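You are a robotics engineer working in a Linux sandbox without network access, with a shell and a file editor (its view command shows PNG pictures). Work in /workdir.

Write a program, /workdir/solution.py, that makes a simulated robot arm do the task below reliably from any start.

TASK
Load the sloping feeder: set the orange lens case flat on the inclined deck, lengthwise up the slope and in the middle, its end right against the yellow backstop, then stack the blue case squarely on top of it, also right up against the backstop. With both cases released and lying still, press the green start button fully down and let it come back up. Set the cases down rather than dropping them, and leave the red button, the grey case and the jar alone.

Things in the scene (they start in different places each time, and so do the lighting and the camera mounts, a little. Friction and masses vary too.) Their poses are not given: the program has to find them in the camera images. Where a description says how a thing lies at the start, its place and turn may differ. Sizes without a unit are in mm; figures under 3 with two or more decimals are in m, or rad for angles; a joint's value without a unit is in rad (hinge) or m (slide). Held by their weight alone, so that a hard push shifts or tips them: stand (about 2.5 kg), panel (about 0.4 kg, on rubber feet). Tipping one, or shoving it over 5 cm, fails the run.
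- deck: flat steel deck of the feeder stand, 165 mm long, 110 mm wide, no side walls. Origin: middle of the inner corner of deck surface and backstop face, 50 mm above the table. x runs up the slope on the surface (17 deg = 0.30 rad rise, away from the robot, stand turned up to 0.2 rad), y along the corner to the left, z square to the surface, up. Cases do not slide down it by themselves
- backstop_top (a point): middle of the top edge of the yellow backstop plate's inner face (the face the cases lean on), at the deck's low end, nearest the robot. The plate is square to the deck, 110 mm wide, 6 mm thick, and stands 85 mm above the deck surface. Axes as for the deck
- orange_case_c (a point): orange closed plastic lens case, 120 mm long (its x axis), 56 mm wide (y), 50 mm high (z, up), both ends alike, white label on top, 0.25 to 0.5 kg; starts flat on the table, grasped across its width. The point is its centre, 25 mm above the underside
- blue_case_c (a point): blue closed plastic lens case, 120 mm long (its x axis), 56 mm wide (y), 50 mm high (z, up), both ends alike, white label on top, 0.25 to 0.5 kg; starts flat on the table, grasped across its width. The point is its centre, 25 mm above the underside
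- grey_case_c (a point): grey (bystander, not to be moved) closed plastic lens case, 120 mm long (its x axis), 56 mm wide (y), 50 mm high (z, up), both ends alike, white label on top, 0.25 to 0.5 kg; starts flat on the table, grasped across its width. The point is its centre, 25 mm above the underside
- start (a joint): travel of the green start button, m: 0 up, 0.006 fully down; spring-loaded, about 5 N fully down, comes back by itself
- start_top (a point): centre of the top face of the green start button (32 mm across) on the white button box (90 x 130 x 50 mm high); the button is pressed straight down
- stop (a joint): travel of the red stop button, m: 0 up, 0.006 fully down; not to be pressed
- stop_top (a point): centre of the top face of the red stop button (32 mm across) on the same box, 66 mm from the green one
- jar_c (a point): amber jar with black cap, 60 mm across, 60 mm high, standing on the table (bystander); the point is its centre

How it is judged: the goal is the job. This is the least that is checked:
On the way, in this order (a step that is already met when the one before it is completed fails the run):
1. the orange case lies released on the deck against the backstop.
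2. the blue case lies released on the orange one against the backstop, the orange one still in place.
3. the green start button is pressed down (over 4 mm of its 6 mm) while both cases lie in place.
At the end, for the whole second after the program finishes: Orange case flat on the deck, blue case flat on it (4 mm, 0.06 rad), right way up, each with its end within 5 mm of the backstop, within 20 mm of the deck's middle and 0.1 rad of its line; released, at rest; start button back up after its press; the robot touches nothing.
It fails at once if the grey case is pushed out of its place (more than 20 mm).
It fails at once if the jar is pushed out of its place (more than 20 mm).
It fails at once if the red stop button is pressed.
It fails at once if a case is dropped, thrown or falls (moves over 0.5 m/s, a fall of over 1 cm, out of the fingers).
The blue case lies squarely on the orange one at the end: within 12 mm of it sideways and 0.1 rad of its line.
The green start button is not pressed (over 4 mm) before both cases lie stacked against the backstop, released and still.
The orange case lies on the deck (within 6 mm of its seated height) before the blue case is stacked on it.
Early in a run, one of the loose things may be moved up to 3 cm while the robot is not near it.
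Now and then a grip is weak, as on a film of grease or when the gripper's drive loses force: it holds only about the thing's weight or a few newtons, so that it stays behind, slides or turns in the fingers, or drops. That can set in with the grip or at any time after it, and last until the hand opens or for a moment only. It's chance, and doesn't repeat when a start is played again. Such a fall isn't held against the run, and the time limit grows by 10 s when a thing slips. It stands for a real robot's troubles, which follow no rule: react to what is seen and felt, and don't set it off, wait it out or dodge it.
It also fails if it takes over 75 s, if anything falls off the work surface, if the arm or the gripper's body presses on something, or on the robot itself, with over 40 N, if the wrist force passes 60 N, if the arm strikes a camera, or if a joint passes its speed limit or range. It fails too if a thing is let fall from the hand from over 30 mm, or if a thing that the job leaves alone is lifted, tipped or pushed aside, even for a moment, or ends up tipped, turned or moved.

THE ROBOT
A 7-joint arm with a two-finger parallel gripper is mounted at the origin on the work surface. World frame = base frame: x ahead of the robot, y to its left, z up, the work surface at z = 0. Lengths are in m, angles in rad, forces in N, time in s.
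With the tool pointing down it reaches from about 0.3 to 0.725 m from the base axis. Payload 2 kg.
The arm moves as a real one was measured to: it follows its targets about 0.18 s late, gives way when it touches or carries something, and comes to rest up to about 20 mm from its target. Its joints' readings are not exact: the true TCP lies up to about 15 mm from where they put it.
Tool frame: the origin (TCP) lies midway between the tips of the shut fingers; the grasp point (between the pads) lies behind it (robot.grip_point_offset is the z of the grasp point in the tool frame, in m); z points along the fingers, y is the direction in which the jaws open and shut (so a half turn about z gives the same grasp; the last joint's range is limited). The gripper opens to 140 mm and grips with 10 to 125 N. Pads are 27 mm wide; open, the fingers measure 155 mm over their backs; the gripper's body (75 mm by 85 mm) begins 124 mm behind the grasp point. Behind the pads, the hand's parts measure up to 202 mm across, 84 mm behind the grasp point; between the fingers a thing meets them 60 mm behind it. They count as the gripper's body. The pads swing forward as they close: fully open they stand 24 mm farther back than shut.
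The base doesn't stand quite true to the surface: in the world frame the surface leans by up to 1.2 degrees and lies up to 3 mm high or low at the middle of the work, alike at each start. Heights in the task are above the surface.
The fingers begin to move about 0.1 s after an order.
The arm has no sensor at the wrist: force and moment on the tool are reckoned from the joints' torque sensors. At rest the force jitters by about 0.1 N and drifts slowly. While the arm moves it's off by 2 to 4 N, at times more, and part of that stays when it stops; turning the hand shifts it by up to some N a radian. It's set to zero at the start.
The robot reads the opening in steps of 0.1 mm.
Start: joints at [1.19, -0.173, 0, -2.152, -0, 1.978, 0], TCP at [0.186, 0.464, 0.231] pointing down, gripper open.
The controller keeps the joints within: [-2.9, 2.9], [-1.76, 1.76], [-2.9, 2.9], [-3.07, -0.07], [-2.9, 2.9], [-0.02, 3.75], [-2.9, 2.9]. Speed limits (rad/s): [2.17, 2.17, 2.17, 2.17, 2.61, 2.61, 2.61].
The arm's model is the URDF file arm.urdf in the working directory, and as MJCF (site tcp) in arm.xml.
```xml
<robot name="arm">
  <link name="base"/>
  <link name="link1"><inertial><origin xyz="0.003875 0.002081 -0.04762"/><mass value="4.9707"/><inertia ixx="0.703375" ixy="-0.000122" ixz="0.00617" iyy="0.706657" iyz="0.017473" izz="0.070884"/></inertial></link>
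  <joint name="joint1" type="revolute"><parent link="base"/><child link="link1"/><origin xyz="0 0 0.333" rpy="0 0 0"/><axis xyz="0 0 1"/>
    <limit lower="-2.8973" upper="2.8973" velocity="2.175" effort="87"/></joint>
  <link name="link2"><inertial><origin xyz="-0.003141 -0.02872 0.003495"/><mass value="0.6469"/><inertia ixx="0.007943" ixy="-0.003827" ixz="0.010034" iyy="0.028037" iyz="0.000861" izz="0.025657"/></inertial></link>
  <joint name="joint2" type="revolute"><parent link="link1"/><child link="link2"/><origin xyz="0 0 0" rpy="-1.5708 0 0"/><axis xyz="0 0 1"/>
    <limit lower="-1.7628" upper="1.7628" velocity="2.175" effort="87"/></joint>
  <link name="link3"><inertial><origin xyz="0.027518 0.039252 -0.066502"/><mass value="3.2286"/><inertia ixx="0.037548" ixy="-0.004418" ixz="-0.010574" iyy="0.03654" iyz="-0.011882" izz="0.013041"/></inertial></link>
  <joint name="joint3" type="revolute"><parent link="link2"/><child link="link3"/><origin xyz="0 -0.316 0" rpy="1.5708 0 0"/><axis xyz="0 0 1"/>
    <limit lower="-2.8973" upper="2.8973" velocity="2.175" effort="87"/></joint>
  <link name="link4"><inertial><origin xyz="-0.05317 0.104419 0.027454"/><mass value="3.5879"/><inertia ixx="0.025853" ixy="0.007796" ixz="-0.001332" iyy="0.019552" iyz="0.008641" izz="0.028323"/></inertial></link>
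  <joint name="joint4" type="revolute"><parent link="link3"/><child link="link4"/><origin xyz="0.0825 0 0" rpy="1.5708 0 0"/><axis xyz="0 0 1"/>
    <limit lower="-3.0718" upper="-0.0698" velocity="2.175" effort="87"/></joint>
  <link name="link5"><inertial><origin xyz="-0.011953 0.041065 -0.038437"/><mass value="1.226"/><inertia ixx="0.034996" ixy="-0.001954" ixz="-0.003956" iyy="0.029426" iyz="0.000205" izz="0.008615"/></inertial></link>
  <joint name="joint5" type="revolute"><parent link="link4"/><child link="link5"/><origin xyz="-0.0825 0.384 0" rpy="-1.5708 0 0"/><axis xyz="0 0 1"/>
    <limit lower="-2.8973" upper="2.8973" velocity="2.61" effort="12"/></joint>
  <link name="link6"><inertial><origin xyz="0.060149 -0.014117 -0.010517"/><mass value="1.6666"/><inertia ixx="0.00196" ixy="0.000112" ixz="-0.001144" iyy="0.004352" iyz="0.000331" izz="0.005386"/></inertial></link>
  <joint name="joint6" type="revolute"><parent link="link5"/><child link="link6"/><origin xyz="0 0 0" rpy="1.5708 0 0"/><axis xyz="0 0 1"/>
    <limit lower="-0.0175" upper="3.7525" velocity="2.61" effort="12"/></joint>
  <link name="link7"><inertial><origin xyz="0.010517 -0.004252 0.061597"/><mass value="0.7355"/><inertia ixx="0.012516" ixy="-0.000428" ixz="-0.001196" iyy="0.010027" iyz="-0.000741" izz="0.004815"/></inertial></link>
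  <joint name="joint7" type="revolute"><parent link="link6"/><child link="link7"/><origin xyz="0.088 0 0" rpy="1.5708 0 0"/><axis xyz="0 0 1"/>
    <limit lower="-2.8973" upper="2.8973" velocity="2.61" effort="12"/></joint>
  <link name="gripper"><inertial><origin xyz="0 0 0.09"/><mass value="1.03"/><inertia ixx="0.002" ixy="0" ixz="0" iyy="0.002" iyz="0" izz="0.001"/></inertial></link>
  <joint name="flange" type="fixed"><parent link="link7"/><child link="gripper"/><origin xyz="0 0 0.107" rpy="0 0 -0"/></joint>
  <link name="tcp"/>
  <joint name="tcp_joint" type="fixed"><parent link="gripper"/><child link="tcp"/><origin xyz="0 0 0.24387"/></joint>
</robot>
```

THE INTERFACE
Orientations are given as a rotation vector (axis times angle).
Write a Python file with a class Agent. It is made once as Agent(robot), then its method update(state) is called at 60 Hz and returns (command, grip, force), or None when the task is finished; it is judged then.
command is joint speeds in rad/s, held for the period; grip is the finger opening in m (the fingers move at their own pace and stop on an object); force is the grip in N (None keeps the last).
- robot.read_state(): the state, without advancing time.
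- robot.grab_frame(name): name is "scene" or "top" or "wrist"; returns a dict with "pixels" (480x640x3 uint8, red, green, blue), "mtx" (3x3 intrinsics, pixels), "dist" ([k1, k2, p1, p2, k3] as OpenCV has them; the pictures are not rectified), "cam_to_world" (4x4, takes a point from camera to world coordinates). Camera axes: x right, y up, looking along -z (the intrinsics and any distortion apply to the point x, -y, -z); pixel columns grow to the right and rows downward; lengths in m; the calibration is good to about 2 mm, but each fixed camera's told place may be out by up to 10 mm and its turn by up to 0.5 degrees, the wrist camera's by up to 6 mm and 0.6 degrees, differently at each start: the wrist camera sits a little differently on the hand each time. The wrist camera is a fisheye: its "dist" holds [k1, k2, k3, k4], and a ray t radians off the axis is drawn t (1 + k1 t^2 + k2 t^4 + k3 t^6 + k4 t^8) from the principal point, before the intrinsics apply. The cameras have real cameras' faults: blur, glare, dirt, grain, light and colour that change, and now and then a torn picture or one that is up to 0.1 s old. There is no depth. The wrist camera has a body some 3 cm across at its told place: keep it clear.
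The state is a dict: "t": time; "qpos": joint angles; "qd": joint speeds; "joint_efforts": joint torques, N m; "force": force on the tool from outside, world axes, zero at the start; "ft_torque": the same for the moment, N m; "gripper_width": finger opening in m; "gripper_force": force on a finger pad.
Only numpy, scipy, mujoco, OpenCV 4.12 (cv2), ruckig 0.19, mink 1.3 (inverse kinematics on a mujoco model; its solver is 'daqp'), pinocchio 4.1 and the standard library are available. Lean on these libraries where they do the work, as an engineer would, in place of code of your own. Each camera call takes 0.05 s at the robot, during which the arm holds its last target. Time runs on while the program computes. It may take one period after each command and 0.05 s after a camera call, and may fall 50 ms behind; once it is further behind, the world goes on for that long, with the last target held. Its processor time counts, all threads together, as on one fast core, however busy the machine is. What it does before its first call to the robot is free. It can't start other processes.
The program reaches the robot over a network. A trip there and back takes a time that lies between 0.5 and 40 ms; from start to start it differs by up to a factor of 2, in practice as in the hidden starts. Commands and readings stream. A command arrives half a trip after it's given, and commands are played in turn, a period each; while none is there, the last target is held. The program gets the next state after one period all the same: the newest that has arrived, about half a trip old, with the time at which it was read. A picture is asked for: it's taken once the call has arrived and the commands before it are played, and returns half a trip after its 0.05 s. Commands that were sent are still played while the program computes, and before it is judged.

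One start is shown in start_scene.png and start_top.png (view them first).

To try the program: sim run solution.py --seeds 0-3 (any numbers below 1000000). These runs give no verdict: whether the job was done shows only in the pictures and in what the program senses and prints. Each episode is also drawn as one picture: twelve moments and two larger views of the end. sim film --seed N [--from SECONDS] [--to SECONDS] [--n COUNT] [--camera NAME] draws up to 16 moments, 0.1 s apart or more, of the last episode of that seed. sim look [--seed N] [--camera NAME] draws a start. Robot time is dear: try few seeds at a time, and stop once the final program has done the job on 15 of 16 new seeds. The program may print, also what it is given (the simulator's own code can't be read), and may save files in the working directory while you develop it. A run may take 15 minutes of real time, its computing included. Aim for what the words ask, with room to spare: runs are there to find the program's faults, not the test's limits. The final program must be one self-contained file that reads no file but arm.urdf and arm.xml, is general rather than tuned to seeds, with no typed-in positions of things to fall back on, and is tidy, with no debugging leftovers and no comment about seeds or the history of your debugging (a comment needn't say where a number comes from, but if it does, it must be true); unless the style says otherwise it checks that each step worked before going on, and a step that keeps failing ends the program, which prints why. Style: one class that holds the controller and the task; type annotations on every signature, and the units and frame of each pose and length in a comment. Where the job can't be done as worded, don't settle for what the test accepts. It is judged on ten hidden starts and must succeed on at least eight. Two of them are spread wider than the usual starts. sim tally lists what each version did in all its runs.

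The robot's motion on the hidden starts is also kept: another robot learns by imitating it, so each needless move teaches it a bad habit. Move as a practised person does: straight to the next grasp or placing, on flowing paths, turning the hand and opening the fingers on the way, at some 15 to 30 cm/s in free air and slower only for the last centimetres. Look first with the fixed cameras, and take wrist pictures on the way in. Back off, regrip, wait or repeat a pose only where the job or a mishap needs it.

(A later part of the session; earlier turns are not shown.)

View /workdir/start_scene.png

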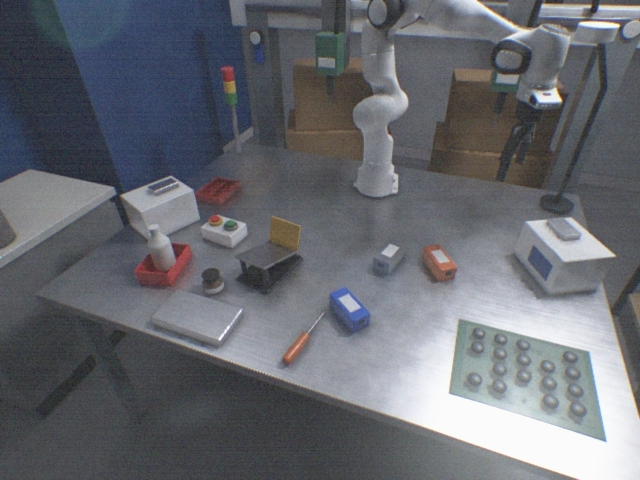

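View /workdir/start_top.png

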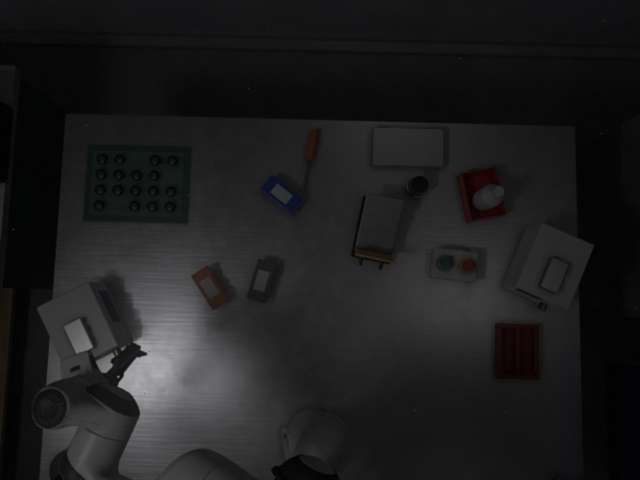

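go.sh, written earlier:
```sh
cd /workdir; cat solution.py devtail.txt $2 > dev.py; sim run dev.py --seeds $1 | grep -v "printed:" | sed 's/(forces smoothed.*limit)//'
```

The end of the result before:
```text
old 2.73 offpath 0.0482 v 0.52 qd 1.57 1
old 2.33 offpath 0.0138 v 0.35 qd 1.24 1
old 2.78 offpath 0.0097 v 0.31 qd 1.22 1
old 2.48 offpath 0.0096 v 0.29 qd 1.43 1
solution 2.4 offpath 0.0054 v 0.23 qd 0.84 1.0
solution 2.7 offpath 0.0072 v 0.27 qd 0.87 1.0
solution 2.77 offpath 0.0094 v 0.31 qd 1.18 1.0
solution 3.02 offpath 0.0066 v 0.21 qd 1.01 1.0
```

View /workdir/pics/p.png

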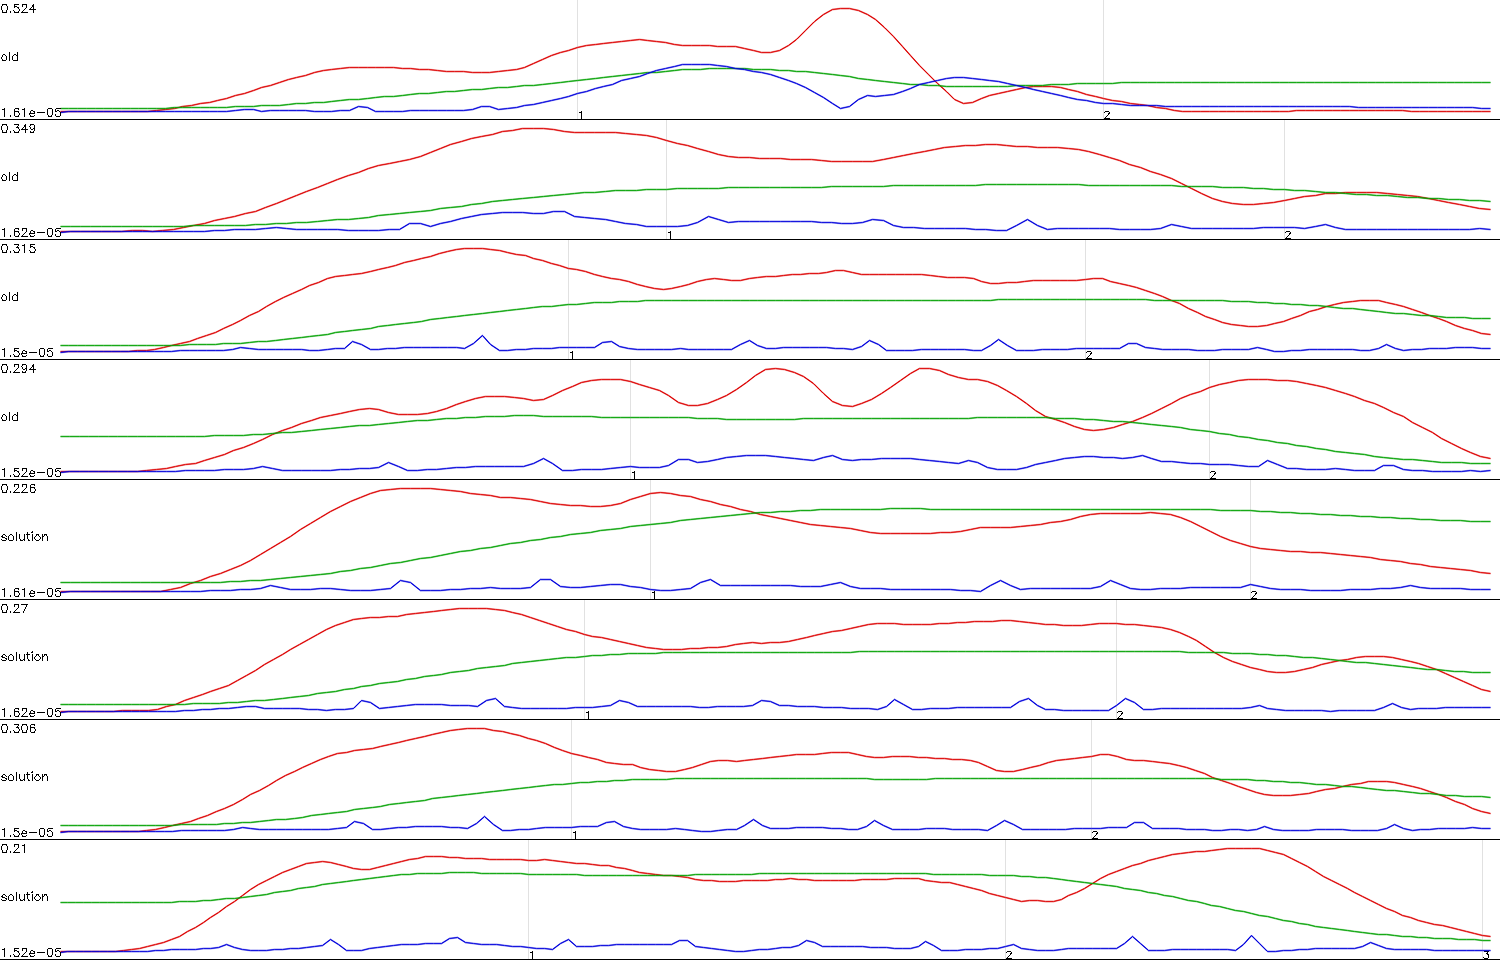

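```bash
cd /workdir; python -c "
import cv2,mujoco,ruckig
r=ruckig.Ruckig(1,.01);i=ruckig.InputParameter(1);o=ruckig.OutputParameter(1);i.current_position=[0];i.current_velocity=[1];i.target_position=[9];i.max_velocity=[1];i.max_acceleration=[1];i.max_jerk=[1]
for d in(.01,.005):
  r.delta_time=d;r.update(i,o);o.pass_to_input(i);print(i.current_position)"
bash go.sh 11,21; bash go.sh 4,5,24,25 drop.txt
```

```text
[0.01]
[0.015]
seed 11: ran (23.41 s, 0.66 s of it while the program computed)
  peaks : {'wrist_N': 14.88, 'joint_speed': 0.77}
    3.5-3.7 place ['orange'] False
    3.7-4.1 feel_down [] (np.False_, array([-0.0013,  0.0057,  0.0058,  0.0007, -0.0026,  0.0018]), array([0.038, 0.   ]))
    4.1-4.7 find_again ['orange'] (array([0.449, 0.205, 0.024]), array([-0.  , -0.04,  1.  ]))
    3.7-4.7 set_down [] None
    9.6-10.7 feel_down [] (True, array([ 0.0013, -0.0008,  0.0001, -0.0014, -0.0177, -0.0047]), array([0.001, 0.   ]))
    10.9-10.9 inspect ['orange'] [ 0.0612 -0.0003  0.0258  0.0113  0.      0.    ]
    16.6-17.6 feel_down [] (True, array([ 0.0012, -0.0023,  0.0001, -0.0054, -0.0217, -0.0076]), array([0.003, 0.   ]))
    17.8-17.8 inspect ['blue'] [ 0.0601 -0.0023  0.0761  0.006   0.     -0.    ]
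    press 0.006512778441483014 0.00583451613782518 0.002929891601864909
    17.8-21.9 press [] True
    /workdir/data/r_1799225219.103.pkl
seed 21: ran (20.27 s, 0.5 s of it while the program computed)
  peaks : {'wrist_N': 12.23, 'joint_speed': 0.56}
    6.2-7.3 feel_down [] (True, array([ 0.0012,  0.0012,  0.0021, -0.0013, -0.0177,  0.0035]), array([0.001, 0.   ]))
    7.4-7.5 inspect ['orange'] [ 0.0614  0.0014  0.0249 -0.0019  0.      0.    ]
    12.8-13.9 feel_down [] (True, array([-0.0001,  0.0035,  0.0007,  0.0023, -0.0118,  0.0037]), array([0.001, 0.   ]))
    14.1-14.2 inspect ['blue'] [ 0.0599  0.0052  0.0752 -0.0021  0.     -0.    ]
    press 0.006360497116605968 0.00644085153833393 -0.002775667535973997
    14.2-18.7 press [] True
    /workdir/data/r_1799225189.596.pkl
seed 11 drawn, picture: /workdir/pics/film_51_11.png
seed 21 drawn, picture: /workdir/pics/film_51_21.png
2 run
seed 4: ran (39.38 s, 3.81 s of it while the program computed)
  peaks : {'wrist_N': 20.08, 'joint_speed': 0.67}
    forced drop orange t=4.8 frac=0.39 z=0.161
    3.8-5.2 place ['orange'] False
    5.2-5.8 find_again ['orange'] (array([0.621, 0.048, 0.025]), array([-0.01, -1.  , -0.06]))
    9.4-9.6 find_again ['orange'] (array([0.627, 0.054, 0.025]), array([ 0.04,  1.  , -0.01]))
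    5.8-9.6 pick ['orange'] False
    5.8-9.6 fetch ['orange'] None
    11.7-11.9 find_again ['orange'] (array([0.633, 0.058, 0.021]), array([-0.  , -0.02, -1.  ]))
    9.6-11.9 pick ['orange'] False
    9.6-11.9 fetch ['orange'] None
    19.0-19.7 feel_down [] (True, array([ 0.0002,  0.0009,  0.0039, -3.1411,  0.0004,  3.1413]), array([0.001, 0.   ]))
    15.5-19.8 set_down [] None
    11.9-19.8 fetch ['orange'] None
    25.9-27.1 feel_down [] (np.False_, array([ 0.001 , -0.0021, -0.0113,  3.1383,  0.0001,  1.5681]), array([0.003, 0.   ]))
    27.1-27.3 feel_down [] (True, array([ 0.0013, -0.0029, -0.0066,  3.1347, -0.0007,  1.5668]), array([0.003, 0.   ]))
    22.6-27.4 set_down [] None
    19.8-27.4 turn_over ['orange'] None
    27.4-29.8 pick ['orange'] False
    27.4-29.8 turn_over ['orange'] None
    Stopped: the arm cannot reach where the hand must go
    /workdir/data/r_1799225405.129.pkl
seed 5: ran (48.18 s, 1.79 s of it while the program computed)
  peaks : {'wrist_N': 15.32, 'joint_speed': 0.7}
    forced drop orange t=5.2 frac=0.69 z=0.195
    3.5-5.7 place ['orange'] False
    5.7-6.2 find_again ['orange'] (array([0.558, 0.008, 0.029]), array([0.01, 1.  , 0.04]))
    13.3-14.2 feel_down [] (True, array([ 0.0005,  0.    , -0.004 ,  0.0007, -0.0001,  1.5711]), array([0.001, 0.   ]))
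    10.2-14.4 set_down [] None
    6.2-14.4 fetch ['orange'] None
    20.6-21.5 feel_down [] (True, array([ 0.0012, -0.0004, -0.003 , -0.0008, -0.0031, -0.0019]), array([0.001, 0.   ]))
    17.3-21.6 set_down [] None
    21.6-21.7 find_again ['orange'] (array([0.438, 0.104, 0.023]), array([ 0.05, -0.  ,  1.  ]))
    14.4-21.7 turn_over ['orange'] None
    28.6-29.7 feel_down [] (True, array([ 0.0019, -0.0017, -0.0012,  0.0022, -0.0171, -0.0035]), array([0.001, 0.   ]))
    29.9-29.9 inspect ['orange'] [ 0.0614 -0.0014  0.0255 -0.0024  0.     -0.    ]
    forced drop blue t=34.3 frac=0.47 z=0.184
    33.0-34.7 place ['blue'] False
    34.7-35.3 find_again ['blue'] (array([ 0.559, -0.006,  0.022]), array([ 0.02, -0.  ,  1.  ]))
    35.3-35.5 inspect ['orange'] [ 0.0625  0.0021  0.025  -0.0083  0.     -0.    ]
    41.1-42.1 feel_down [] (True, array([ 0.0005, -0.0018,  0.0014, -0.0002, -0.0175, -0.0031]), array([0., 0.]))
    42.3-42.4 inspect ['blue'] [ 0.0595  0.0008  0.0767 -0.0042  0.      0.    ]
    press 0.0063506591181011485 0.005665075865137342 0.0027741836487500116
    42.4-46.4 press [] True
    /workdir/data/r_1799225429.204.pkl
seed 24: ran (51.24 s, 3.02 s of it while the program computed)
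  peaks : {'wrist_N': 14.31, 'joint_speed': 0.7}
    forced drop orange t=5.0 frac=0.68 z=0.178
    3.5-5.4 place ['orange'] False
    5.4-5.9 find_again ['orange'] (array([ 0.55 , -0.13 ,  0.091]), array([ 0.31, -0.05,  0.95]))
    9.9-11.1 feel_down [] (True, array([ 0.0011, -0.001 ,  0.0007,  0.    , -0.015 , -0.0049]), array([0.001, 0.   ]))
    11.3-11.3 inspect ['orange'] [ 0.0609 -0.0008  0.0248 -0.0031  0.      0.    ]
    forced drop blue t=15.4 frac=0.43 z=0.185
    14.0-15.8 place ['blue'] False
    15.8-17.5 find_again ['blue'] (array([0.488, 0.018, 0.024]), array([0.01, 1.  , 0.01]))
    17.5-17.8 inspect ['orange'] [ 0.061  -0.0044  0.0301 -0.0012  0.     -0.    ]
    24.2-25.1 feel_down [] (True, array([ 0.0005, -0.0005, -0.0031, -0.002 , -0.001 ,  1.5717]), array([0.001, 0.   ]))
    21.9-25.2 set_down [] None
    17.8-25.2 fetch ['blue'] None
    25.2-27.6 pick ['blue'] False
    25.2-27.6 turn_over ['blue'] None
    35.2-35.9 feel_down [] (True, array([-0.0013,  0.0009,  0.0006, -0.0009, -0.0011,  0.0019]), array([0.002, 0.   ]))
    31.5-36.1 set_down [] None
    36.1-37.4 find_again ['blue'] (array([0.388, 0.245, 0.019]), array([-0.  ,  0.02,  1.  ]))
    27.6-37.4 turn_over ['blue'] None
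    44.0-45.2 feel_down [] (True, array([ 0.0019, -0.0008, -0.003 ,  0.0042, -0.0166, -0.0056]), array([0., 0.]))
    45.4-45.4 inspect ['blue'] [ 0.0605 -0.0049  0.0762  0.0033  0.      0.    ]
    press 0.006375965346208851 0.00634192725380453 0.0061174856542828004
    45.4-49.4 press [] True
    /workdir/data/r_1799225432.288.pkl
seed 25: ran (48.6 s, 2.12 s of it while the program computed)
  peaks : {'wrist_N': 13.76, 'joint_speed': 0.69}
    forced drop orange t=6.0 frac=0.52 z=0.186
    4.5-6.5 place ['orange'] False
    6.5-7.0 find_again ['orange'] (array([ 0.525, -0.069,  0.1  ]), array([-0.34, -0.13,  0.93]))
    11.7-12.7 feel_down [] (True, array([ 0.0024, -0.0016,  0.0042, -0.0027, -0.0252, -0.0036]), array([0., 0.]))
    12.9-13.0 inspect ['orange'] [ 0.0622 -0.0012  0.0215 -0.0033  0.     -0.    ]
    forced drop blue t=17.8 frac=0.67 z=0.188
    16.3-18.3 place ['blue'] False
    18.3-18.9 find_again ['blue'] (array([0.579, 0.049, 0.03 ]), array([-0.  ,  1.  , -0.01]))
    18.9-19.2 inspect ['orange'] [ 0.0601 -0.0062  0.0263  0.0332  0.      0.    ]
    25.6-26.7 feel_down [] (np.False_, array([ 0.0005,  0.0003, -0.0135,  3.141 ,  0.0002,  1.5695]), array([0.016, 0.   ]))
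    26.7-27.1 feel_down [] (True, array([ 0.0018,  0.0003, -0.0109,  3.1398,  0.0047,  1.5695]), array([0.016, 0.   ]))
    22.6-27.2 set_down [] None
    19.2-27.2 fetch ['blue'] None
    34.4-34.9 feel_down [] (True, array([ 0.0007,  0.0012,  0.0074,  3.1412,  0.0007, -0.0021]), array([0.001, 0.   ]))
    31.0-35.1 set_down [] None
    35.1-35.2 find_again ['blue'] (array([0.322, 0.319, 0.02 ]), array([-0.01, -0.01,  1.  ]))
    27.2-35.2 turn_over ['blue'] None
    41.2-42.4 feel_down [] (True, array([ 0.0022,  0.0005, -0.0044, -0.0029, -0.0179, -0.0028]), array([0.003, 0.   ]))
    42.6-42.6 inspect ['blue'] [ 0.0605 -0.0046  0.0774  0.0265  0.      0.    ]
    press 0.006224398132136627 0.005736389731345215 0.0018400926425321262
    42.6-46.7 press [] True
    /workdir/data/r_1799225428.242.pkl
seed 4 drawn, picture: /workdir/pics/film_55_4.png
seed 5 drawn, picture: /workdir/pics/film_55_5.png
seed 24 drawn, picture: /workdir/pics/film_55_24.png
seed 25 drawn, picture: /workdir/pics/film_55_25.png
4 run
```

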